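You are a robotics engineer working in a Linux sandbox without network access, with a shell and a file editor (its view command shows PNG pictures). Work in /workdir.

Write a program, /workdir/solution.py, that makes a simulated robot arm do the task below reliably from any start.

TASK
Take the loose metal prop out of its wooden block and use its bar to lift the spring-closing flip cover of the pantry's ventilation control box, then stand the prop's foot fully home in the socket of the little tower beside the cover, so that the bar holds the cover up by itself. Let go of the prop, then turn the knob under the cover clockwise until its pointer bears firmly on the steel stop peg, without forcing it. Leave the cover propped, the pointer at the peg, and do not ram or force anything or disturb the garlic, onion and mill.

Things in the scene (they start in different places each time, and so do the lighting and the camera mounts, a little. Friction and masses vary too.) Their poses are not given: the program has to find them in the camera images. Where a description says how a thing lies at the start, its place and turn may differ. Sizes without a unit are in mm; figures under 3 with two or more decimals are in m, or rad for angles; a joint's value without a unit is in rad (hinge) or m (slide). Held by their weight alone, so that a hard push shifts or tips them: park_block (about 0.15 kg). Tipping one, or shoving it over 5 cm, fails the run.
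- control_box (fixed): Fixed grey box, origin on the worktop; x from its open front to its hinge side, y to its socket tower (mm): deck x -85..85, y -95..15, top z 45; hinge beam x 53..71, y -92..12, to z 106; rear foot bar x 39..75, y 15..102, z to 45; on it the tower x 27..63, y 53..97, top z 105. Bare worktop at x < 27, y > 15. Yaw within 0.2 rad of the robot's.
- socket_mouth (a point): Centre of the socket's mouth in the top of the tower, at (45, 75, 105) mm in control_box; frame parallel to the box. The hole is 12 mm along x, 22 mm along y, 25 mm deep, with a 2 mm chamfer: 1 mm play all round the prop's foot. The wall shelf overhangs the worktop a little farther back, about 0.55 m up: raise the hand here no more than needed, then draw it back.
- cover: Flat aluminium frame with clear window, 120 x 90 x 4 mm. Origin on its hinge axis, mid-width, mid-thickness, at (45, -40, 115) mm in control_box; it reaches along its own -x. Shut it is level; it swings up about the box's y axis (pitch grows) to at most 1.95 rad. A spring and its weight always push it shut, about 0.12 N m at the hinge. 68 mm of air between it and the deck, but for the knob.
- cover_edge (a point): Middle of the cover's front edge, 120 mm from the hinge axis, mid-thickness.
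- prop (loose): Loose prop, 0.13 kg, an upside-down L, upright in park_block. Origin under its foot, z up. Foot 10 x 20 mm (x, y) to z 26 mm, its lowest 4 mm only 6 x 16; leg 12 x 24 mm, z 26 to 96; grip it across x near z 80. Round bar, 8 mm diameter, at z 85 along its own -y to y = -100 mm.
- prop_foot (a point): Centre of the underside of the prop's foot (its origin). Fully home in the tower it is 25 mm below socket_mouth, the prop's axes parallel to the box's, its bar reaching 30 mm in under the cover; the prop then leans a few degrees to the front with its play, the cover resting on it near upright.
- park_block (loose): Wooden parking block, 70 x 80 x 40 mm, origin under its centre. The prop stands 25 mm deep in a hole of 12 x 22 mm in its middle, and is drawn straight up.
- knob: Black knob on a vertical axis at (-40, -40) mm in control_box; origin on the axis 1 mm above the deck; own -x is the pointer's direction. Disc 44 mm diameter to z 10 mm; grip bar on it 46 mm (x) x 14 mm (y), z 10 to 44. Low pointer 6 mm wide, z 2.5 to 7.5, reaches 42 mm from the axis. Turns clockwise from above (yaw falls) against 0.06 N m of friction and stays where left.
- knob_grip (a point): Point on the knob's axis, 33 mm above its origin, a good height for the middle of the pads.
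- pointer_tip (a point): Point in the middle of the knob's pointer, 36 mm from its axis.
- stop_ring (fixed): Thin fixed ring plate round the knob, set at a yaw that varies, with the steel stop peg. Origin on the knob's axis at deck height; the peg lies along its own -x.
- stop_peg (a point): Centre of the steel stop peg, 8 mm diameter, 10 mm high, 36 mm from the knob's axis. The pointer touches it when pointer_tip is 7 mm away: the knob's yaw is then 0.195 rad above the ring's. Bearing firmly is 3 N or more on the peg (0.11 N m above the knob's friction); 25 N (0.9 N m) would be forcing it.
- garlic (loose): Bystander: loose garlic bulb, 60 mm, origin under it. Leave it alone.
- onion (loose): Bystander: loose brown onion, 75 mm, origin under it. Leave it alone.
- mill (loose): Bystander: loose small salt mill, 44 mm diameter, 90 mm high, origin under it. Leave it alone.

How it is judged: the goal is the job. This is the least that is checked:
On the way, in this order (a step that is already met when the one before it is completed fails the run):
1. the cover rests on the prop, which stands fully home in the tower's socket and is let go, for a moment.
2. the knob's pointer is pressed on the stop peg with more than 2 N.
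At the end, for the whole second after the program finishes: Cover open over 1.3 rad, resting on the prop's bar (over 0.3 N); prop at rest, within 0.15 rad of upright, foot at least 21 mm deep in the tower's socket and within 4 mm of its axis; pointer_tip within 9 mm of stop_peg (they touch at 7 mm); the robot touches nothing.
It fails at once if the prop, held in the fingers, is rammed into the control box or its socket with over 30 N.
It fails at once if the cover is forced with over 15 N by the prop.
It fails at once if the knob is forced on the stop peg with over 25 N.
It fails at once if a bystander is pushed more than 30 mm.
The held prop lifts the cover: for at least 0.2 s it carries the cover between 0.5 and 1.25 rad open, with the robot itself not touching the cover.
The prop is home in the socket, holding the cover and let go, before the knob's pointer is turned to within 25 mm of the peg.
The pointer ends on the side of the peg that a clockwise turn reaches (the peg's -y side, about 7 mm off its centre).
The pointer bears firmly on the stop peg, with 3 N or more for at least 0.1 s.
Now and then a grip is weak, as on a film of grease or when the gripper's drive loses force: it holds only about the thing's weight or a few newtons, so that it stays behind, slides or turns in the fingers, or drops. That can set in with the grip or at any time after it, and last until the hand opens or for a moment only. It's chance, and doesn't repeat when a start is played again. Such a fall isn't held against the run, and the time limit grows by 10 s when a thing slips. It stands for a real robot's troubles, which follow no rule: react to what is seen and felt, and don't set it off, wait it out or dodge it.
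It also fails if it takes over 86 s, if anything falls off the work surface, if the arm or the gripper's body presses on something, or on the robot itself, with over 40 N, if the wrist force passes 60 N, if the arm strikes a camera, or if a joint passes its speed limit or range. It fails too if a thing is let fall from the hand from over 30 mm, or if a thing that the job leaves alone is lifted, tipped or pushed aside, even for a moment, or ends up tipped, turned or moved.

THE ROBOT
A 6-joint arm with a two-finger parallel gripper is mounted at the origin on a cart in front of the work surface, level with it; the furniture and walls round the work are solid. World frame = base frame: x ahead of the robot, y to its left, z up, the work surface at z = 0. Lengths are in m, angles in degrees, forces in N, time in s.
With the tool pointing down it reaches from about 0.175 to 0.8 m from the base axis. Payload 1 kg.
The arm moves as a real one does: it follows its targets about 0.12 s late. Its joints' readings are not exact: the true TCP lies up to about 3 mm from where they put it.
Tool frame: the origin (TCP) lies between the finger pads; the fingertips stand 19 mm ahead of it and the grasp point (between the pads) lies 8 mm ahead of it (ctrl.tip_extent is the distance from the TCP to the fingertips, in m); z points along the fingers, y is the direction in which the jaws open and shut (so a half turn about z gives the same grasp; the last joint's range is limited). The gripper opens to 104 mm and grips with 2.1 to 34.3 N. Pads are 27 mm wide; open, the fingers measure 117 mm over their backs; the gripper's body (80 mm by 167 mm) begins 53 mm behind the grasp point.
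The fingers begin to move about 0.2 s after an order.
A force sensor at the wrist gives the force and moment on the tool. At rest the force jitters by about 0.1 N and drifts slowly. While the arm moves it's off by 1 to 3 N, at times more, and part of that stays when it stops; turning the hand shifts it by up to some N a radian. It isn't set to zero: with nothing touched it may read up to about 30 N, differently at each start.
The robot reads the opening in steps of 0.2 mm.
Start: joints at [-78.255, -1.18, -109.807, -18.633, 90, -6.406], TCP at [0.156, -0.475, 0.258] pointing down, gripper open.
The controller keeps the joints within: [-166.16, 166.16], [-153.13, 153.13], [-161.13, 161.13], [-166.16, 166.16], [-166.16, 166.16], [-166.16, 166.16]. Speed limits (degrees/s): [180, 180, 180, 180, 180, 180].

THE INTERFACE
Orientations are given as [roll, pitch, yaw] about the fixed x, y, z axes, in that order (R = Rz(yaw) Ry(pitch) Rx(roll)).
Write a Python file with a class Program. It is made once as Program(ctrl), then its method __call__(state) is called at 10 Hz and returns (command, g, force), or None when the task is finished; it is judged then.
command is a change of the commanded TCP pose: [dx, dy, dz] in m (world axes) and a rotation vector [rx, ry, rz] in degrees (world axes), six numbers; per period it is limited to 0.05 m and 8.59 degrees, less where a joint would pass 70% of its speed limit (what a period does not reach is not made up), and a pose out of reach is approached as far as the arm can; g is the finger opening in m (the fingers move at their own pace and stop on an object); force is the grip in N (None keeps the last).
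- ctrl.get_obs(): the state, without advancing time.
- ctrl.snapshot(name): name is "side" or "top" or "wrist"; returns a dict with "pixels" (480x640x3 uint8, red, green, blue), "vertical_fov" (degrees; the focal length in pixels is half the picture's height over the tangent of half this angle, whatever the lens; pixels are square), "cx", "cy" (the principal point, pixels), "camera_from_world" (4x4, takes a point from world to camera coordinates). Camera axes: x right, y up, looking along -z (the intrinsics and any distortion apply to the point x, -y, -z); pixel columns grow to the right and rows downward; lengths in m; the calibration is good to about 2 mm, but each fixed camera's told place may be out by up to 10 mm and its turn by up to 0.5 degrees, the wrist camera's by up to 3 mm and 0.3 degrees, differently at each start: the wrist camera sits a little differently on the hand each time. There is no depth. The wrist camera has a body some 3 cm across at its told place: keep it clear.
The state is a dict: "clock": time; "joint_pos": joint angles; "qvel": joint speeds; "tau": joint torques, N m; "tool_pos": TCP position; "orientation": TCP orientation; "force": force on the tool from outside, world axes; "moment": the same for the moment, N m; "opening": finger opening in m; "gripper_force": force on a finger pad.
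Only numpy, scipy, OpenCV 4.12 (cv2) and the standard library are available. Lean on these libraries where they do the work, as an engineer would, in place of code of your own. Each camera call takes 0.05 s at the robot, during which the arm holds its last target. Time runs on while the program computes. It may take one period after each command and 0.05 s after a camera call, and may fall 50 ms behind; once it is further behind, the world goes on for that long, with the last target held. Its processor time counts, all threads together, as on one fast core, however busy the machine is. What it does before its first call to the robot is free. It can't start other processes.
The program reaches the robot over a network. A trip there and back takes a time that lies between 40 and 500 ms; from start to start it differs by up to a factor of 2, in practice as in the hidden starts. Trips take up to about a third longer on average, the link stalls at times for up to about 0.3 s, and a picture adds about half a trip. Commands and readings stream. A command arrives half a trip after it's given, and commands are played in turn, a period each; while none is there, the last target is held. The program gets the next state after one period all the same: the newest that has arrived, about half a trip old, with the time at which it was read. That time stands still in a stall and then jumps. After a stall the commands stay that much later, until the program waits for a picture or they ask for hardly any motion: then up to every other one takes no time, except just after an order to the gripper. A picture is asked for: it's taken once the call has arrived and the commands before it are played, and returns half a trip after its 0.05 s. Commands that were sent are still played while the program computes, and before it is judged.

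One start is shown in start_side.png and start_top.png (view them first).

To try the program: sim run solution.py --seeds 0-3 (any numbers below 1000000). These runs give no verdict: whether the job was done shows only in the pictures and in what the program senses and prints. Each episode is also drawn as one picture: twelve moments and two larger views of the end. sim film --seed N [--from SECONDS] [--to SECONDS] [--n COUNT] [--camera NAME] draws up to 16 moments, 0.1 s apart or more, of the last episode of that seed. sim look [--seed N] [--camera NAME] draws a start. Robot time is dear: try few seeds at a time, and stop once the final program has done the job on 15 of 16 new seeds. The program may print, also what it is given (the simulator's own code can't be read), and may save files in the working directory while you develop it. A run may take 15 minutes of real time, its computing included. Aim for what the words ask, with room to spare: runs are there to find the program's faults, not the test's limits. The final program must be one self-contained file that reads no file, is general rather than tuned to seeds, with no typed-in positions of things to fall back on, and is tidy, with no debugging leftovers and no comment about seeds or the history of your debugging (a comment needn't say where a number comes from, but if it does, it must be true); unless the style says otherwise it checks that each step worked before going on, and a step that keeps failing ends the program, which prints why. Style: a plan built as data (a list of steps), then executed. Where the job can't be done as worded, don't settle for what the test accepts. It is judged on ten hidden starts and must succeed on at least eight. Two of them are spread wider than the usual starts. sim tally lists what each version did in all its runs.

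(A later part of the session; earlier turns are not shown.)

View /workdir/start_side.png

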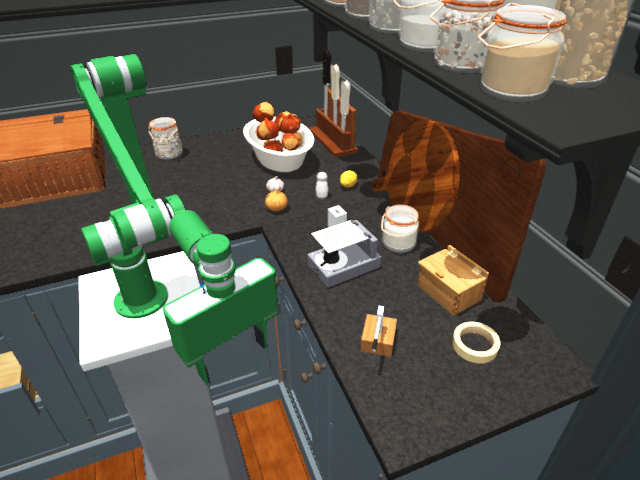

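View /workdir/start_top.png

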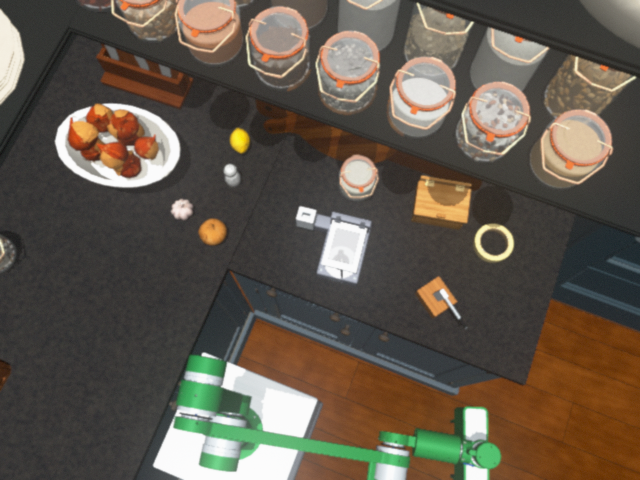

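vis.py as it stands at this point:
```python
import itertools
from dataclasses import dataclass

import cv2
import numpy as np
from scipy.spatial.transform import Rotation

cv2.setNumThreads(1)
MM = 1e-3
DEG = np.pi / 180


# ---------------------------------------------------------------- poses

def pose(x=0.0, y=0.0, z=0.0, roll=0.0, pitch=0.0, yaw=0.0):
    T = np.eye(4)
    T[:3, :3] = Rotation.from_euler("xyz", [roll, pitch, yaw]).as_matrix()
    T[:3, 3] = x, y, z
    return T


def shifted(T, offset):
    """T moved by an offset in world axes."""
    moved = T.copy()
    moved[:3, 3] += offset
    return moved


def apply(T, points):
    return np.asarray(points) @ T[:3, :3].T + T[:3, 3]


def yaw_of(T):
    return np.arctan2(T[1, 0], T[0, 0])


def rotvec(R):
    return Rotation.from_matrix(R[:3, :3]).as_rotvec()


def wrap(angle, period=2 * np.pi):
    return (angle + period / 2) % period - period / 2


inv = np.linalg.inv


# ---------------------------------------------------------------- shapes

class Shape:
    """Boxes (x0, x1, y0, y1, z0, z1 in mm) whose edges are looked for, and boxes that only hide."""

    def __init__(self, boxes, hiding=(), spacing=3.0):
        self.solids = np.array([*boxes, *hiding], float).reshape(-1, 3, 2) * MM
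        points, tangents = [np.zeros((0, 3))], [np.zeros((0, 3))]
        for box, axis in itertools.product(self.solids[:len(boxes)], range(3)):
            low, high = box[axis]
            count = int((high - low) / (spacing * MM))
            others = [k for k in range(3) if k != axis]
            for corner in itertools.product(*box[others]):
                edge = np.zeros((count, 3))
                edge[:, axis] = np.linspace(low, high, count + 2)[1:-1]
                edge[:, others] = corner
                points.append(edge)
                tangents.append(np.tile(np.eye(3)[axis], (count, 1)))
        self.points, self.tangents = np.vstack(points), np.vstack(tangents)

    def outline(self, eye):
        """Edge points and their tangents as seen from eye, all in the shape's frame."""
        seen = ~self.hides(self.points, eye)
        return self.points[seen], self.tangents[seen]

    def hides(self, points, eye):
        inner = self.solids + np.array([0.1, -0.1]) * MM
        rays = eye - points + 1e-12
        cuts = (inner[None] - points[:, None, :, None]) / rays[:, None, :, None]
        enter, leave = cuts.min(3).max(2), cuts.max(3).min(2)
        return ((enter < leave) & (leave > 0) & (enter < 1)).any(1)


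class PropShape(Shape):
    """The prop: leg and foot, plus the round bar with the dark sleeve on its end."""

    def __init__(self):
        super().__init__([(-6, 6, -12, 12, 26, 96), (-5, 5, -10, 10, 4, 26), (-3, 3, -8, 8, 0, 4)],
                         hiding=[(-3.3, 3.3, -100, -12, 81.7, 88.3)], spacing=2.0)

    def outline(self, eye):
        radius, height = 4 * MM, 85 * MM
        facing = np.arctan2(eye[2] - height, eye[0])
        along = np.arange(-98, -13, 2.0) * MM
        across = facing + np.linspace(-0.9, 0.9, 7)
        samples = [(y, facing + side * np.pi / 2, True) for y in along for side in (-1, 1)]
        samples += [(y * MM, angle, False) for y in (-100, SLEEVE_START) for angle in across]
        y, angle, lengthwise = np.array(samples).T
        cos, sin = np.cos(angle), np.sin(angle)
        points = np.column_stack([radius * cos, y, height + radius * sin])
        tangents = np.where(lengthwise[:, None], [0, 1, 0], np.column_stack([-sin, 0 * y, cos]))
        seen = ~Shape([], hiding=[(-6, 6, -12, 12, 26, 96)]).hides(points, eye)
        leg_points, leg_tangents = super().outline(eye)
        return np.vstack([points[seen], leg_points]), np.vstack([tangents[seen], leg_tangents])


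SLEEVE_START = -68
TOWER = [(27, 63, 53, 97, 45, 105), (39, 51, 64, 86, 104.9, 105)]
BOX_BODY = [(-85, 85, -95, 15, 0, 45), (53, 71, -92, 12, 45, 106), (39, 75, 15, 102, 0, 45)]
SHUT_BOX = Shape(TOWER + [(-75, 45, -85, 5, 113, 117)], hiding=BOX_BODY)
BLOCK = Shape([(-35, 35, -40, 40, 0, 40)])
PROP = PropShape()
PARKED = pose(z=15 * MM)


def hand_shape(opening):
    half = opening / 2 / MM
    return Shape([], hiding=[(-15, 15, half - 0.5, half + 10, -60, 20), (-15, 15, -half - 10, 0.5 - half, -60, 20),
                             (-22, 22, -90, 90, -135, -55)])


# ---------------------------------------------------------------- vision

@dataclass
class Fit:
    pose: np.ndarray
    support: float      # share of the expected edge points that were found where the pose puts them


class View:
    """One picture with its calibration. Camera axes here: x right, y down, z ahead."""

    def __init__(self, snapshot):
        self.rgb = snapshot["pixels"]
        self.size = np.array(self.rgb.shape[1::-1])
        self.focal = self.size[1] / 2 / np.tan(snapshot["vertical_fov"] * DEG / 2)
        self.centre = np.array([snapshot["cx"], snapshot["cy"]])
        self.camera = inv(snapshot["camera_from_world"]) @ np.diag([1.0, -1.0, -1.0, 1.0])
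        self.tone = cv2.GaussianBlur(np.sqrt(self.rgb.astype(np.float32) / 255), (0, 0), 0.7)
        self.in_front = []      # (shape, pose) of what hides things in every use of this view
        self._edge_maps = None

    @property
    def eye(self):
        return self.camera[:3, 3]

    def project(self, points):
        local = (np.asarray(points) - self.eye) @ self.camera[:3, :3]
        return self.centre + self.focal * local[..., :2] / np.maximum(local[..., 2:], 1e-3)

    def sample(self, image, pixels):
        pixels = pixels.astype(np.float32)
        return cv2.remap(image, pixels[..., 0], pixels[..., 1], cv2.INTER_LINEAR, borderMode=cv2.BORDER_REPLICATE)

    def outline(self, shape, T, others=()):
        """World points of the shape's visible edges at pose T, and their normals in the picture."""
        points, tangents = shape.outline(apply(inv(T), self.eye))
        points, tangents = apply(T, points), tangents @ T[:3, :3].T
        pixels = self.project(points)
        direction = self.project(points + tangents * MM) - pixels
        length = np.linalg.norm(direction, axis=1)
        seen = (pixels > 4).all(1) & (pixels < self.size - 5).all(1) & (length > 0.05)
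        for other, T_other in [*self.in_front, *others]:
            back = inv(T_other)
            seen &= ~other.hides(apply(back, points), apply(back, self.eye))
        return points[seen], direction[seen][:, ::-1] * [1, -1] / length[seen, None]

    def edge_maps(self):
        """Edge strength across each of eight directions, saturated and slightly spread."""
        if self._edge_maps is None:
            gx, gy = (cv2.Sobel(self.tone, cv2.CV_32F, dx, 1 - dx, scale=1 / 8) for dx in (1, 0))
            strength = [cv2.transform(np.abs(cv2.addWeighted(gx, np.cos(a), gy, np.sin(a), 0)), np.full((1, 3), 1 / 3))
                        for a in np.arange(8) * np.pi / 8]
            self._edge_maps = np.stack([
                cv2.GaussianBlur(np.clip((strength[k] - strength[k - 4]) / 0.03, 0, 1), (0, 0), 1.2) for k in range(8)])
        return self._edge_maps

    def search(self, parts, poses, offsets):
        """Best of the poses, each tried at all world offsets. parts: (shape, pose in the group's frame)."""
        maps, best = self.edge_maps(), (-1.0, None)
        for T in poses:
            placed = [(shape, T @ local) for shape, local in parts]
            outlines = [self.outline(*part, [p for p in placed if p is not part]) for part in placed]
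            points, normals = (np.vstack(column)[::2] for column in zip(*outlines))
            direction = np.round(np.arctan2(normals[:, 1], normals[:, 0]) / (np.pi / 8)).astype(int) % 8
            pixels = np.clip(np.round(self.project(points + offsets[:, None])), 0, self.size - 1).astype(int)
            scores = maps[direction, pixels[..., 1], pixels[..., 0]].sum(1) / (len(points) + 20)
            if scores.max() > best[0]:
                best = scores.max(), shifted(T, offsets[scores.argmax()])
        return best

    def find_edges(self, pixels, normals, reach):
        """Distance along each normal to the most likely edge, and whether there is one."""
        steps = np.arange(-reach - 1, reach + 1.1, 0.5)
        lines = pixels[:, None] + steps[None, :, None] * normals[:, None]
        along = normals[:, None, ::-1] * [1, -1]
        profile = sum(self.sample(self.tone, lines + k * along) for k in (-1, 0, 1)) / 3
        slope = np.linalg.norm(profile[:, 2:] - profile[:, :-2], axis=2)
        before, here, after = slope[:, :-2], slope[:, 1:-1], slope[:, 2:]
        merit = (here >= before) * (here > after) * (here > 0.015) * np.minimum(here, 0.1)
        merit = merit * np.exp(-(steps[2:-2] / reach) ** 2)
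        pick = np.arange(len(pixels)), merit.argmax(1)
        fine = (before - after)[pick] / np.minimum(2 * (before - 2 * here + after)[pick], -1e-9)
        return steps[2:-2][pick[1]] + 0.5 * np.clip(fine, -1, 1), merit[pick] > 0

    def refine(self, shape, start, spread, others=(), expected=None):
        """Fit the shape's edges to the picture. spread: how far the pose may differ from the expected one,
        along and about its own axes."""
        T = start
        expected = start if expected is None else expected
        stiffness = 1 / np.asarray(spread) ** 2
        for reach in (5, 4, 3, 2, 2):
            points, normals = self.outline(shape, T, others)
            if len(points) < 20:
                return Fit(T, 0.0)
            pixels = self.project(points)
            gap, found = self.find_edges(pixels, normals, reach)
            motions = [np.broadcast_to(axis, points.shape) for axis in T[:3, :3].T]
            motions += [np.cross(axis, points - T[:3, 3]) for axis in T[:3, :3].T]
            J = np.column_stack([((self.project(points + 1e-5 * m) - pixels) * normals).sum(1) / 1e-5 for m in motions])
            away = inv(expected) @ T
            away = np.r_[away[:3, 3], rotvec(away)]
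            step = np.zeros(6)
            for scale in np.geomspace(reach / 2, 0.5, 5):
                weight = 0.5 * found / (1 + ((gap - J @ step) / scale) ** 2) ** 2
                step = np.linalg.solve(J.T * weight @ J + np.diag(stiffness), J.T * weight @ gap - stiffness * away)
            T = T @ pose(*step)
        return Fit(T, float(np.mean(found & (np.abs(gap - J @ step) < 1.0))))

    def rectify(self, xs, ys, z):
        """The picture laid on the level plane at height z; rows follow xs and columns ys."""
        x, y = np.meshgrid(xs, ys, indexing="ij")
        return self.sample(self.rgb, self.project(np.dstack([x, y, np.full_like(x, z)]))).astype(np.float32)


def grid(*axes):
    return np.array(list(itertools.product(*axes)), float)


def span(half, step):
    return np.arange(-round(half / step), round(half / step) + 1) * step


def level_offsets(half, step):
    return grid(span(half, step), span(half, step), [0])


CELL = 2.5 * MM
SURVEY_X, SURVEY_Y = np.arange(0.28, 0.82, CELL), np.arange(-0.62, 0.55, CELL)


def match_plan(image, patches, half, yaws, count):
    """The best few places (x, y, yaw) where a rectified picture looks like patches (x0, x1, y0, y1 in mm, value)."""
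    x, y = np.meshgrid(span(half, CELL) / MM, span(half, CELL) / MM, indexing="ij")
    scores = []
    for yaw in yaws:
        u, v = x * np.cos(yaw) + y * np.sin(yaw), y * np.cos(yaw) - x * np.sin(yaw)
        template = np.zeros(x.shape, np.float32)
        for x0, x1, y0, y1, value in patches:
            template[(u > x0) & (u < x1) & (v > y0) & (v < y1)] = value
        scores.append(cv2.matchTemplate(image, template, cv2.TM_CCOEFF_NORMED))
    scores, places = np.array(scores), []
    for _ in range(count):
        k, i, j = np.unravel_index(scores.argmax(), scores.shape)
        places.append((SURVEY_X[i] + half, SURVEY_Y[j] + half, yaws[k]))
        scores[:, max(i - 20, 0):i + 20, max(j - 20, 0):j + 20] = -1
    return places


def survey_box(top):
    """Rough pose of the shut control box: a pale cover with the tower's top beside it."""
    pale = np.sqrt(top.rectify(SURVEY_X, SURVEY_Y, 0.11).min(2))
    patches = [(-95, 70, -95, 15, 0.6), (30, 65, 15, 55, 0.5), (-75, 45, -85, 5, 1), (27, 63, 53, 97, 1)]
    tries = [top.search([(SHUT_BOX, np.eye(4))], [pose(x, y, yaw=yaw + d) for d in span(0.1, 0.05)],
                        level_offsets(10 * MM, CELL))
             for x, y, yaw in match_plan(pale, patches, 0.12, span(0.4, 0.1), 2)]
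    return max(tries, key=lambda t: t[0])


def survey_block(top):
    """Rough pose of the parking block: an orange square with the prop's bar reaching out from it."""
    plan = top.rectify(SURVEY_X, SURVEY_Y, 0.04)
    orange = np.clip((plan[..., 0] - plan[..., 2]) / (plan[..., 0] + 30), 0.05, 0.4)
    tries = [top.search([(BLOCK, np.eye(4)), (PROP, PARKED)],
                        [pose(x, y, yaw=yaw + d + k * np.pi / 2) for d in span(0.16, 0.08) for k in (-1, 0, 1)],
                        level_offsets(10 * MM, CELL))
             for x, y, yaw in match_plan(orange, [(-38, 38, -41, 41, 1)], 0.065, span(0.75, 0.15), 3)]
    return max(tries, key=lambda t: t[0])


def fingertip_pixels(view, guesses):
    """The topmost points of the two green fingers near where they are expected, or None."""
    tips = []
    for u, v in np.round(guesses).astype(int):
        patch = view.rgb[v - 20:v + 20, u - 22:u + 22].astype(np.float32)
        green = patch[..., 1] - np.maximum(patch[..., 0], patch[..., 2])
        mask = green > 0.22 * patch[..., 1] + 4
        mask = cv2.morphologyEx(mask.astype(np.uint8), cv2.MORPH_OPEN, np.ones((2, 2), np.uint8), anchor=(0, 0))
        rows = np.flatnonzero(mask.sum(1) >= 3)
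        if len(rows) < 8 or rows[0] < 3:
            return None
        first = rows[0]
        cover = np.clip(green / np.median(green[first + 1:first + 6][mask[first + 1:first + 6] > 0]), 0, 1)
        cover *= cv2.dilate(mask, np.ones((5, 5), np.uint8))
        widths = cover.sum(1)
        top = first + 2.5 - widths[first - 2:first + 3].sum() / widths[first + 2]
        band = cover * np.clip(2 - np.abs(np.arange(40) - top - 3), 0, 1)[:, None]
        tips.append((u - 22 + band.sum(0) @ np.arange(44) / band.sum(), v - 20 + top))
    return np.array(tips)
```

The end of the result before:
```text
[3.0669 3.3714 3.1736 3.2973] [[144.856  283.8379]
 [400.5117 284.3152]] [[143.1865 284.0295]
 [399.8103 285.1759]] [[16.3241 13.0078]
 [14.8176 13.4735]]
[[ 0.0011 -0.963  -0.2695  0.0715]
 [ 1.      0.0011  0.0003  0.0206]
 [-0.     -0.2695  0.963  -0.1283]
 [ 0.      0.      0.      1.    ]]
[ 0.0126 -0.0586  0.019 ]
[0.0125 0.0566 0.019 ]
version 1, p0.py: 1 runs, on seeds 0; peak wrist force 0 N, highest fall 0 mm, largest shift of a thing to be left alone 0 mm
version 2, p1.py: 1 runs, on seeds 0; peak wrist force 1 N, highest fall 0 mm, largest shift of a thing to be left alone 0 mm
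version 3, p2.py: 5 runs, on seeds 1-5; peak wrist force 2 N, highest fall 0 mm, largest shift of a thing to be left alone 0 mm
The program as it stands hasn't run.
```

```bash
cd /workdir; sed -i 's/^SLEEVE_START = -68/SLEEVE_START = -70/' vis.py; cat > ctl.py <<'E'


# ---------------------------------------------------------------- the arm

PERIOD = 0.1
WIDE = 104 * MM
GRASP_DEPTH = 8 * MM


class StepFailed(Exception):
    def __init__(self, why, resume=None):
        super().__init__(why)
        self.resume = resume


class Arm:
    """Motion and sensing. The methods that take time are generators of one command per period."""

    def __init__(self, ctrl):
        self.ctrl = ctrl
        self.state = None
        self.target = None
        self.opening, self.grip = WIDE, 20.0
        self.mount_error = None
        self.zero = np.zeros(6)

    def update(self, state):
        self.state = state
        if self.target is None:
            self.target = self.pose

    @property
    def pose(self):
        return pose(*self.state["tool_pos"], *self.state["orientation"] * DEG)

    @property
    def wrench(self):
        return np.r_[self.state["force"], self.state["moment"]] - self.zero

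    def command(self, T):
        change = np.r_[T[:3, 3] - self.target[:3, 3], rotvec(T[:3, :3] @ self.target[:3, :3].T) / DEG]
        self.target = T
        return change, self.opening, self.grip

    def wait(self, seconds):
        for _ in range(round(seconds / PERIOD)):
            yield self.command(self.target)

    def settle(self):
        for tick in range(15):
            yield self.command(self.target)
            if tick and np.abs(self.state["qvel"]).max() < 1.0:
                return

    def tare(self):
        readings = []
        for _ in range(3):
            yield self.command(self.target)
            readings.append(self.wrench)
        self.zero = self.zero + np.mean(readings, 0)

    def move(self, *waypoints, speed=0.25, turn=60 * DEG, limit=12.0):
        path = [self.target, *waypoints]
        legs = [max(np.linalg.norm(b[:3, 3] - a[:3, 3]) / speed, np.linalg.norm(rotvec(inv(a) @ b)) / turn, 1e-6)
                for a, b in zip(path, path[1:])]
        times = np.r_[0, np.cumsum(legs)]
        ticks = int(np.ceil(times[-1] / PERIOD))
        ramp = np.hanning(min(ticks, 4) + 3)[1:-1]
        progress = np.cumsum(np.convolve(np.ones(ticks), ramp))
        positions = np.array([T[:3, 3] for T in path])
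        turning = Slerp(times, Rotation.from_matrix([T[:3, :3] for T in path]))
        before = self.wrench[:3]
        for t in np.minimum(progress / progress[-1], 1) * times[-1]:
            T = pose(*(np.interp(t, times, positions[:, k]) for k in range(3)))
            T[:3, :3] = turning(t).as_matrix()
            yield self.command(T)
            if np.linalg.norm(self.wrench[:3] - before) > limit:
                yield self.command(self.pose)
                raise StepFailed("the hand met something on its way")

    def set_fingers(self, opening, grip=None):
        self.opening, self.grip = opening, grip or self.grip
        yield from self.wait(0.5)
        for _ in range(12):
            last = self.state
            yield self.command(self.target)
            if self.state["clock"] > last["clock"] and abs(self.state["opening"] - last["opening"]) < 0.3 * MM:
                return

    def look(self):
        view = View(self.ctrl.snapshot("wrist"))
        self.state = self.ctrl.get_obs()
        hand = self.pose
        if self.mount_error is None:
            self.mount_error = mount_error(view, hand, self.state["opening"])
        view.camera = shifted(view.camera, hand[:3, :3] @ self.mount_error)
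        view.in_front = [(hand_shape(self.state["opening"]), hand)]
        return view


def mount_error(view, hand, opening):
    tips = apply(hand, np.array([[12.6, -6.2, 19], [12.6, 5.2, 19]]) * MM + np.outer([-1, 1], [0, opening / 2, 0]))
    seen = fingertip_pixels(view, view.project(tips))
    if seen is None:
        raise StepFailed("the fingertips are not to be seen")
    return least_squares(lambda e: (view.project(tips - hand[:3, :3] @ e) - seen).ravel(), np.zeros(3), x_scale=MM).x


def at(x, y, z, **angles):
    return pose(x * MM, y * MM, z * MM, **angles)

GRIP_ON_PROP = at(0, 0, 80 + 8, roll=np.pi, yaw=-np.pi / 2)
HELD = inv(GRIP_ON_PROP)


def hand_at(x, y, z, yaw=0.0, lean=0.0):
    return at(x, y, z, yaw=yaw) @ pose(pitch=-lean) @ pose(roll=np.pi) @ pose(z=-GRASP_DEPTH)
E
cat > job0.py <<'E'

class Program:
    def __init__(s,ctrl):
        s.arm=Arm(ctrl); s.g=s.run()
    def __call__(s,st):
        s.arm.update(st); return next(s.g,None)
    def inhand(s):
        a=s.arm; v=a.look(); N=a.pose@HELD
        sc,T=v.search([(PROP,np.eye(4))],[N@at(0,0,80)@pose(roll=r)@at(0,0,-80) for r in span(.2,.025)],grid([0],span(.006,.001),span(.006,.0015))@N[:3,:3].T)
        f=v.refine(PROP,T,[.001,.005,.005,.1,.01,.01]); s.held=inv(a.pose)@f.pose
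        print(a.state['clock'],'held',round(sc,2),round(f.support,2),show(at(0,0,-80)@inv(HELD)@s.held@at(0,0,80)),a.state['opening'])
        return v,f
    def run(s):
        a=s.arm
        top=View(a.ctrl.snapshot('top')); B=survey_box(top)[1]; K=survey_block(top)[1]
        yield from a.move(B@hand_at(0,65,200,-np.pi/2),speed=.35); yield from a.settle()
        v=a.look(); print('mount',a.mount_error*1000)
        sc,T=v.search([(SHUT_BOX,np.eye(4))],[B@pose(yaw=x) for x in span(.06,.02)],level_offsets(.02,.002))
        f=v.refine(SHUT_BOX,T,[.01,.01,.003,.003,.003,.1]);B=f.pose;print('box',show(B),f.support)
        yield from a.move(K@hand_at(0,10,165,-np.pi/2),speed=.3); yield from a.settle()
        v=a.look()
        sc,T=v.search([(BLOCK,np.eye(4))],[K@pose(yaw=x) for x in span(.12,.04)],level_offsets(.02,.002))
        f=v.refine(BLOCK,T,[.01,.01,.002,.003,.003,.1],[(PROP,T@PARKED)]);K=f.pose;print('block',show(K),f.support)
        sc,T=v.search([(PROP,np.eye(4))],[K@PARKED@pose(roll=r,pitch=p,yaw=y) for r in span(.1,.025) for p in span(.06,.03) for y in (0,)],level_offsets(.001,.001))
        f=v.refine(PROP,T,[.001,.001,.001,.05,.05,.05],[(BLOCK,K)]);P=f.pose;print('prop',show(inv(K)@P),f.support)
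        G=K@PARKED;G[:3,3]+=apply(P,[0,0,.08])-apply(G,[0,0,.08]);G=G@GRIP_ON_PROP
        a.opening=.045
        yield from a.move(shifted(G,[0,0,.04]),G,speed=.1); yield from a.settle(); yield from a.tare()
        yield from a.set_fingers(0,30); print('grip',a.state['opening'],a.state['gripper_force'],a.wrench)
        yield from a.move(shifted(G,[0,0,.04]),speed=.05); yield from a.settle()
        s.inhand()
        bar=lambda x,z: B@at(x,75,z-85)@inv(s.held)
        up=a.target.copy();up[2,3]=.235
        yield from a.move(up,bar(-93,232),bar(-93,99),speed=.25)
        yield from a.move(bar(-55,99),speed=.1); yield from a.settle()
        s.inhand()
        arc=[bar(45-r*np.cos(t),115+r*np.sin(t)) for t,r in zip(np.linspace(-.1,np.pi/2,16),np.linspace(100,88,16))]
        yield from a.move(*arc,speed=.06); yield from a.settle()
        v,f=s.inhand()
        g=v.refine(Shape(TOWER,hiding=BOX_BODY),B,[.002,.002,.001,.001,.001,.003],[(PROP,f.pose)]);print('tower',show(inv(B)@g.pose@at(45,75,105)),g.support)
        yield from a.tare()
        z=203
        while z>160 and np.linalg.norm(a.wrench[:3])<10:
            z-=1 if z>193 else .5
            yield a.command(bar(45,z)); print(z,show(inv(B)@a.pose@s.held)[:3],a.wrench.round(2))
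        for i in range(6):
            yield a.command(bar(45,z)); print(z,show(inv(B)@a.pose@s.held)[:3],a.wrench.round(2))
        yield a.command(bar(45,z+1))
        s.inhand()
        yield from a.set_fingers(.05); print(a.wrench)
        a.look()
        yield from a.move(shifted(a.target,[0,0,.045]),speed=.1); a.look(); a.opening=WIDE
        yield from a.move(B@hand_at(-50,60,210,-80*DEG),B@hand_at(-80,-10,195,-15*DEG,15*DEG),B@hand_at(-70,-40,142,0,25*DEG)); yield from a.settle()
        a.look()
E
cat > dbg.py <<'E'

import pickle as _pk, time as _tm, os as _os
np.set_printoptions(precision=3,suppress=True,linewidth=200)
def show(T): return np.r_[T[:3,3]*1000,Rotation.from_matrix(T[:3,:3]).as_euler('xyz',degrees=True)].round(1)
_Inner=Program
class _Ctrl:
    def __init__(s,c): s.c=c; s.shots=[]; s.tip_extent=c.tip_extent
    def get_obs(s): return s.c.get_obs()
    def snapshot(s,n):
        d=s.c.snapshot(n); s.shots.append((n,d,s.c.get_obs())); return d
class Program:
    def __init__(s,c):
        s.c=_Ctrl(c); s.p=_Inner(s.c); s.log=[]; s.name='/workdir/d/r_%d.pkl'%(_tm.time()*1000); print('LOG',s.name)
    def save(s):
        j=getattr(s.p,'job',s.p)
        _pk.dump(dict(shots=s.c.shots,log=s.log,mount=s.p.arm.mount_error,vars={k:v for k,v in vars(j).items() if isinstance(v,(np.ndarray,float))}),open(s.name,'wb'))
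    def __call__(s,st):
        try: r=s.p(st)
        except Exception: s.save(); raise
        s.log.append((st,s.p.arm.target,s.p.arm.wrench))
        if r is None or len(s.log)%100==0: s.save()
        return r
E
sed -i 's/^from scipy.spatial.transform import Rotation/from scipy.optimize import least_squares\nfrom scipy.spatial.transform import Rotation, Slerp/' vis.py
cat vis.py ctl.py job0.py dbg.py > dev.py; sim run dev.py --seeds 0
```

```text
seed 0: ran (27.14 s, 0.7 s of it while the program computed)
  peaks (forces smoothed over 0.04 s; joint_speed as a share of its limit): {'wrist_N': 12.52, 'joint_speed': 0.51}
  printed:
    LOG /workdir/d/r_1799220639755.pkl
    mount [ 1.384 -0.318  1.224]
    box [516.4 -42.1   0.1   0.   -0.  -10.2] 0.8322981366459627
    block [ 581.4 -260.8    2.1   -0.    -0.    10.2] 0.9777777777777777
    prop [ 0.3  0.8 14.8  5.9  0.  -0.3] 0.6883116883116883
    grip 0.011808 29.964000284671783 [ 0.591  0.138  0.01  -0.009 -0.07   0.005]
    9.1833 held 0.49 0.74 [-0.2  2.4 -1.7  8.9  0.   0.2] 0.011808
    13.125 held 0.42 0.65 [ 0.2  3.7 -5.9  6.8  0.3  0.1] 0.011808
    16.6917 held 0.49 0.74 [-0.2  1.3 -1.1 11.5 -0.   0.3] 0.011808
    tower [ 44.7  75.4 105.   -0.   -0.    0. ] 0.9107142857142857
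    202 [ 45.6  76.9 126.6] [-0.32  0.22  0.29  0.05  0.04 -0.  ]
    201 [ 46.6  70.8 124.3] [-0.4  -1.02  0.23 -0.06 -0.04  0.02]
    200 [ 45.4  71.7 120.2] [-0.03 -0.35 -0.56  0.1  -0.03 -0.  ]
    199 [ 45.2  72.3 118.9] [-0.34 -0.27 -0.45  0.12 -0.01 -0.02]
    198 [ 45.8  72.1 118.5] [-0.61  0.13 -0.51  0.12 -0.   -0.01]
    197 [ 46.4  72.2 118.3] [-1.16  0.08 -0.24  0.12 -0.   -0.02]
    196 [ 46.7  72.3 117.6] [-0.65  0.16  0.23  0.14 -0.02  0.  ]
    195 [ 46.2  72.3 115.9] [-0.01  0.89 -0.08  0.14 -0.03  0.01]
    194 [ 45.9  72.3 114.6] [-0.4   0.35  0.37  0.13 -0.03 -0.01]
    193 [ 45.7  72.2 113.4] [ 0.06  0.38  0.19  0.13 -0.03 -0.01]
    192.5 [ 45.6  72.2 112.2] [-0.75 -0.5  -0.11  0.13 -0.01 -0.01]
    192.0 [ 45.5  72.2 111.4] [-0.08 -0.13  0.12  0.13 -0.02 -0.02]
    191.5 [ 45.5  72.2 110.9] [-0.41 -0.04  0.49  0.12 -0.   -0.03]
    191.0 [ 45.5  72.2 110.3] [-0.29 -0.16  0.41  0.12 -0.02 -0.03]
    190.5 [ 45.5  72.2 110. ] [-0.52  0.01  0.72  0.13 -0.01 -0.03]
    190.0 [ 45.5  72.2 109.7] [-0.68  0.19  0.35  0.13  0.   -0.02]
    189.5 [ 45.5  72.2 109.1] [-0.36  0.06  0.34  0.13 -0.   -0.03]
    189.0 [ 45.5  72.2 108.6] [-0.13  0.03  0.31  0.12 -0.   -0.02]
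    188.5 [ 45.5  72.2 108.1] [-0.35 -0.48 -0.01  0.12  0.   -0.03]
    188.0 [ 45.7  72.2 107.9] [-0.58 -0.18  0.77  0.11  0.04 -0.03]
    187.5 [ 46.   72.2 107.8] [-1.01  0.3   1.99  0.1   0.11 -0.05]
    187.0 [ 46.3  72.2 107.8] [-1.25  0.13  2.92  0.07  0.2  -0.05]
    186.5 [ 46.6  72.2 107.7] [-1.58  0.41  4.42  0.02  0.3  -0.07]
    186.0 [ 46.9  72.3 107.7] [-1.92  0.56  5.82 -0.01  0.39 -0.09]
    185.5 [ 47.2  72.3 107.6] [-1.59  0.81  7.33 -0.04  0.46 -0.1 ]
    185.0 [ 47.6  72.3 107.6] [-2.01  0.72  8.29 -0.05  0.51 -0.11]
    184.5 [ 47.8  72.3 107.6] [-3.17  1.17  9.74 -0.05  0.75 -0.15]
    184.5 [ 48.   72.3 107.5] [-3.95  1.19 10.91 -0.05  0.95 -0.17]
    184.5 [ 48.1  72.3 107.5] [-4.32  1.41 11.93 -0.05  1.15 -0.21]
    184.5 [ 48.1  72.3 107.5] [-4.87  1.52 12.   -0.05  1.19 -0.22]
    184.5 [ 48.2  72.3 107.5] [-4.6   1.49 12.16 -0.05  1.2  -0.21]
    184.5 [ 48.2  72.3 107.5] [-4.7   1.43 12.04 -0.05  1.21 -0.22]
    184.5 [ 48.2  72.3 107.5] [-4.72  1.39 12.25 -0.05  1.2  -0.21]
    20.7 held 0.47 0.64 [ 0.1  2.9 -3.9  6.9  0.2 -0.1] 0.011972
    [ 0.904  0.402  1.554  0.073 -0.216  0.122]
seed 0 drawn, picture: /workdir/pics/film_8_0.png
1 run
```

```bash
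cd /workdir; cat > sh.py <<'E'
import sys,pickle,glob,cv2,numpy as np
f=sorted(glob.glob('d/r_*'))[-1] if sys.argv[1]=='-' else sys.argv[1]
S=[x for x in pickle.load(open(f,'rb'))['shots'] if x[0]=='wrist']
idx=[int(i) for i in sys.argv[2:]] or range(len(S))
ims=[cv2.putText(S[i][1]['pixels'][...,::-1].copy(),'%d t=%.1f'%(i,S[i][2]['clock']),(10,460),0,.8,(0,255,255),2) for i in idx]
ims+=[ims[0]*0]*(-len(ims)%3)
cv2.imwrite('m.png',np.vstack([np.hstack(ims[i:i+3]) for i in range(0,len(ims),3)]))
E
python3 sh.py -
```

View /workdir/m.png

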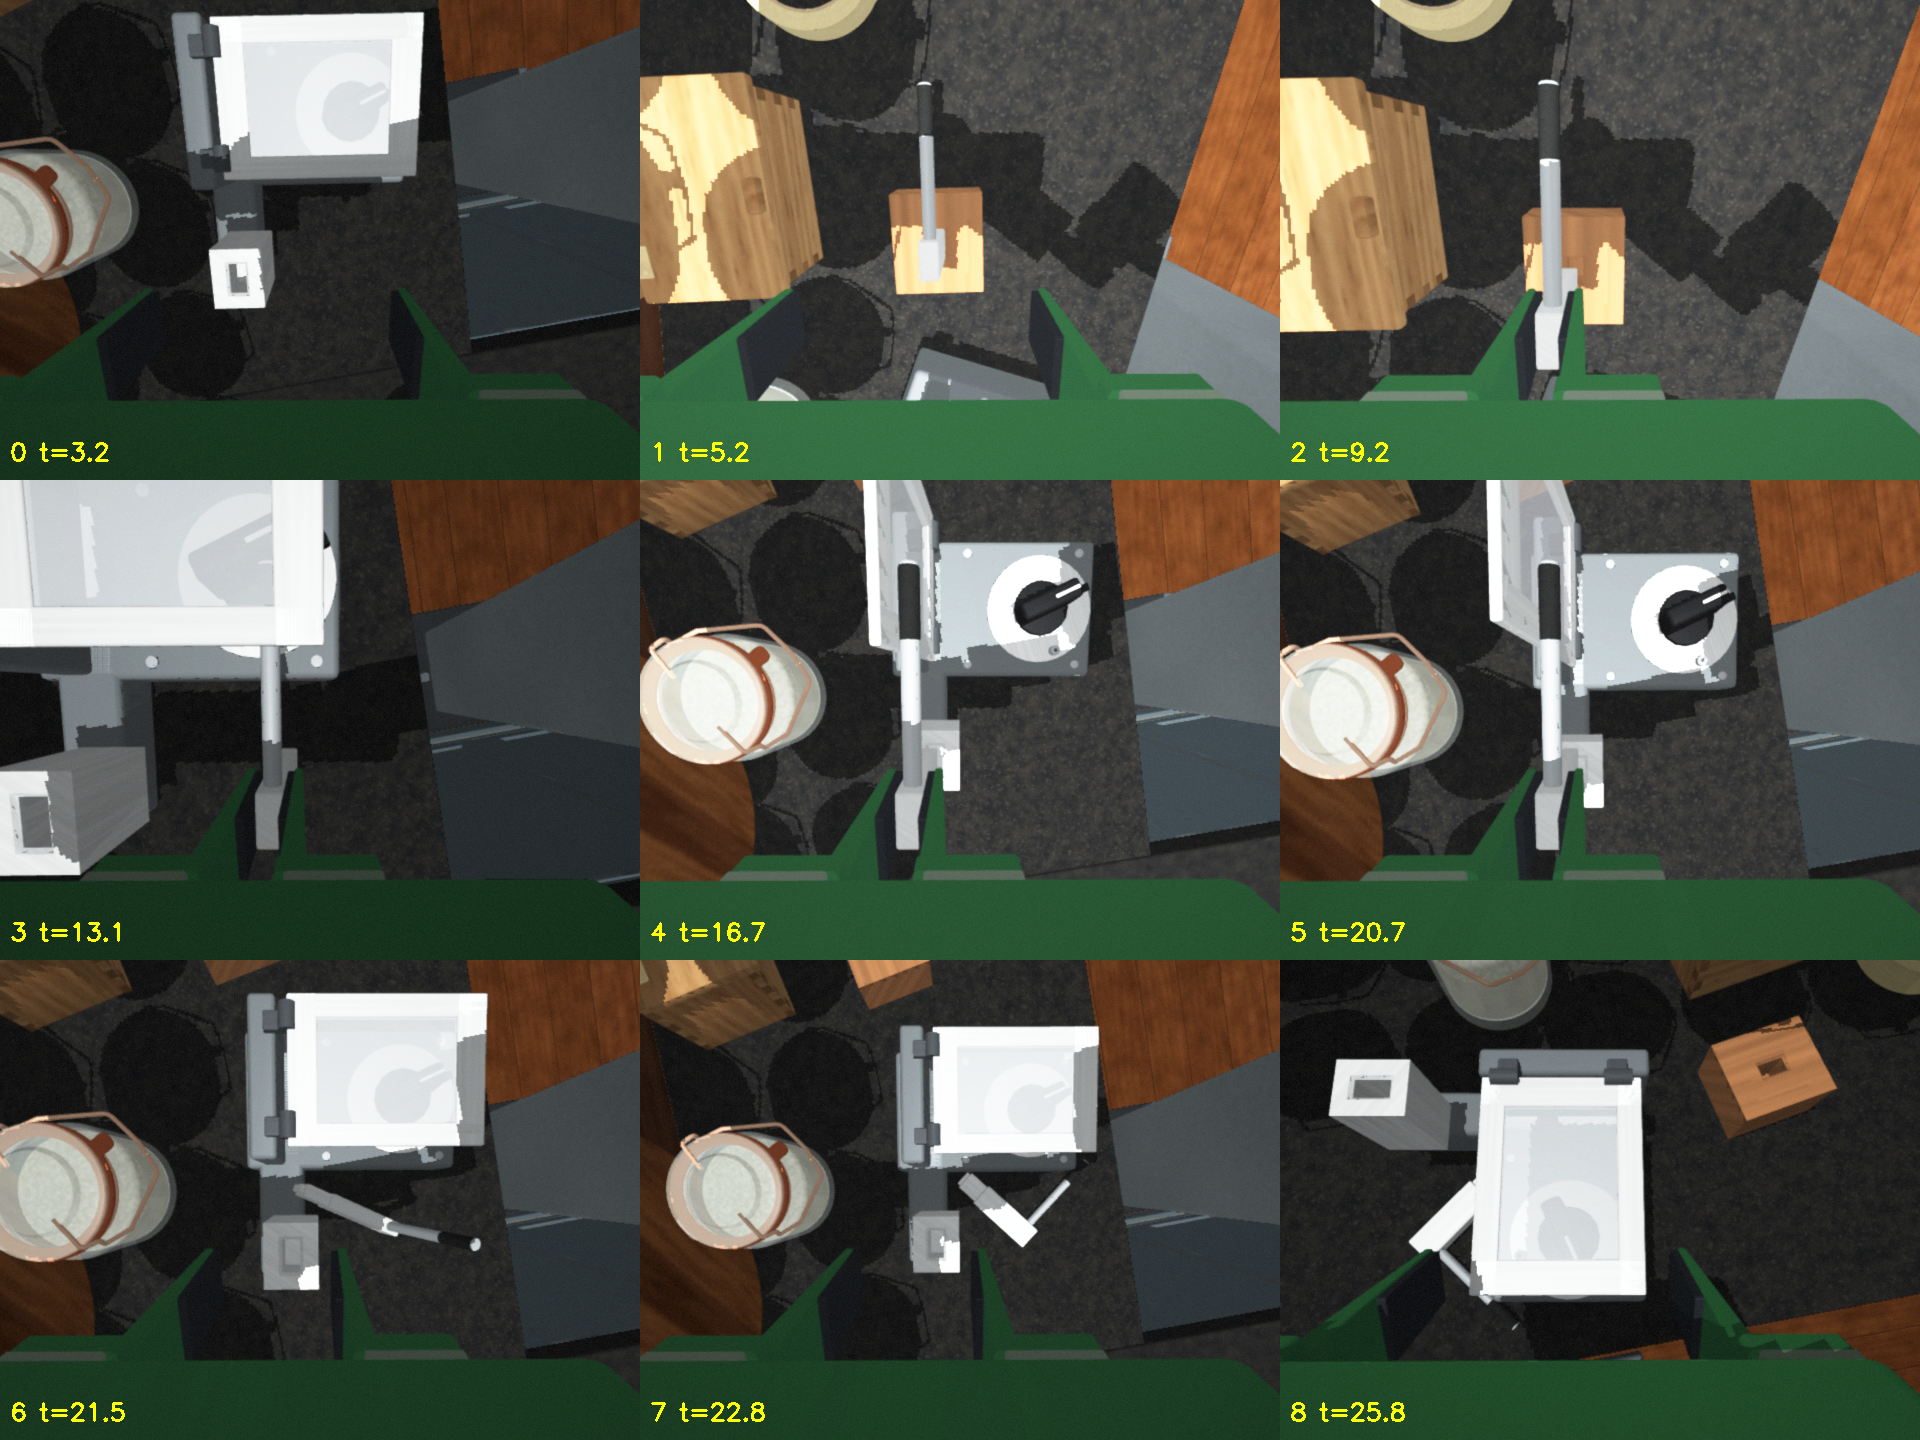

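```bash
cd /workdir; cat > t3.py <<'E'
exec(open('vis.py').read()+open('ctl.py').read())
import pickle,glob,time,sys
np.set_printoptions(precision=3,suppress=True,linewidth=160)
def tool(st): return pose(*st['tool_pos'],*np.radians(st['orientation']))
def show(T): return np.r_[T[:3,3]*1000,Rotation.from_matrix(T[:3,:3]).as_euler('xyz',degrees=True)].round(1)
def load(f):
    D=pickle.load(open(f,'rb'));V=[]
    for n,d,st in D['shots']:
        if n!='wrist': continue
        v=View(d);v.H=tool(st);v.st=st;v.camera=shifted(v.camera,v.H[:3,:3]@D['mount']);v.in_front=[(hand_shape(st['opening']),v.H)];V.append(v)
    return D,V
def draw(v,items,k=2,box=(0,0,640,480)):
    x0,y0,x1,y1=box
    im=cv2.resize(v.rgb[y0:y1,x0:x1,::-1],None,fx=k,fy=k,interpolation=cv2.INTER_CUBIC)
    for sh,T,oth in items:
        for p in v.project(v.outline(sh,T,oth)[0]): cv2.circle(im,tuple(((p-[x0,y0]+.5)*k-.5).round().astype(int)),1,(0,0,255),-1)
    return im
E
cat > t4.py <<'E'
exec(open('t3.py').read())
D,V=load(sorted(glob.glob('d/r_*'))[0])
ims=[]
for i in (1,2,3,4):
    v=V[i];T=v.H@HELD@at(0,0,80)@pose(roll=5.9*DEG)@at(0,0,-80)
    if i==1: T=at(581.4,-260.8,2.1,yaw=10.2*DEG)@at(.3,.8,14.8,roll=5.9*DEG)
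    ims.append(draw(v,[(PROP,T,[])],5,(235,70,325,385)))
cv2.imwrite('m.png',np.hstack(ims))
E
python3 t4.py
```

View /workdir/m.png

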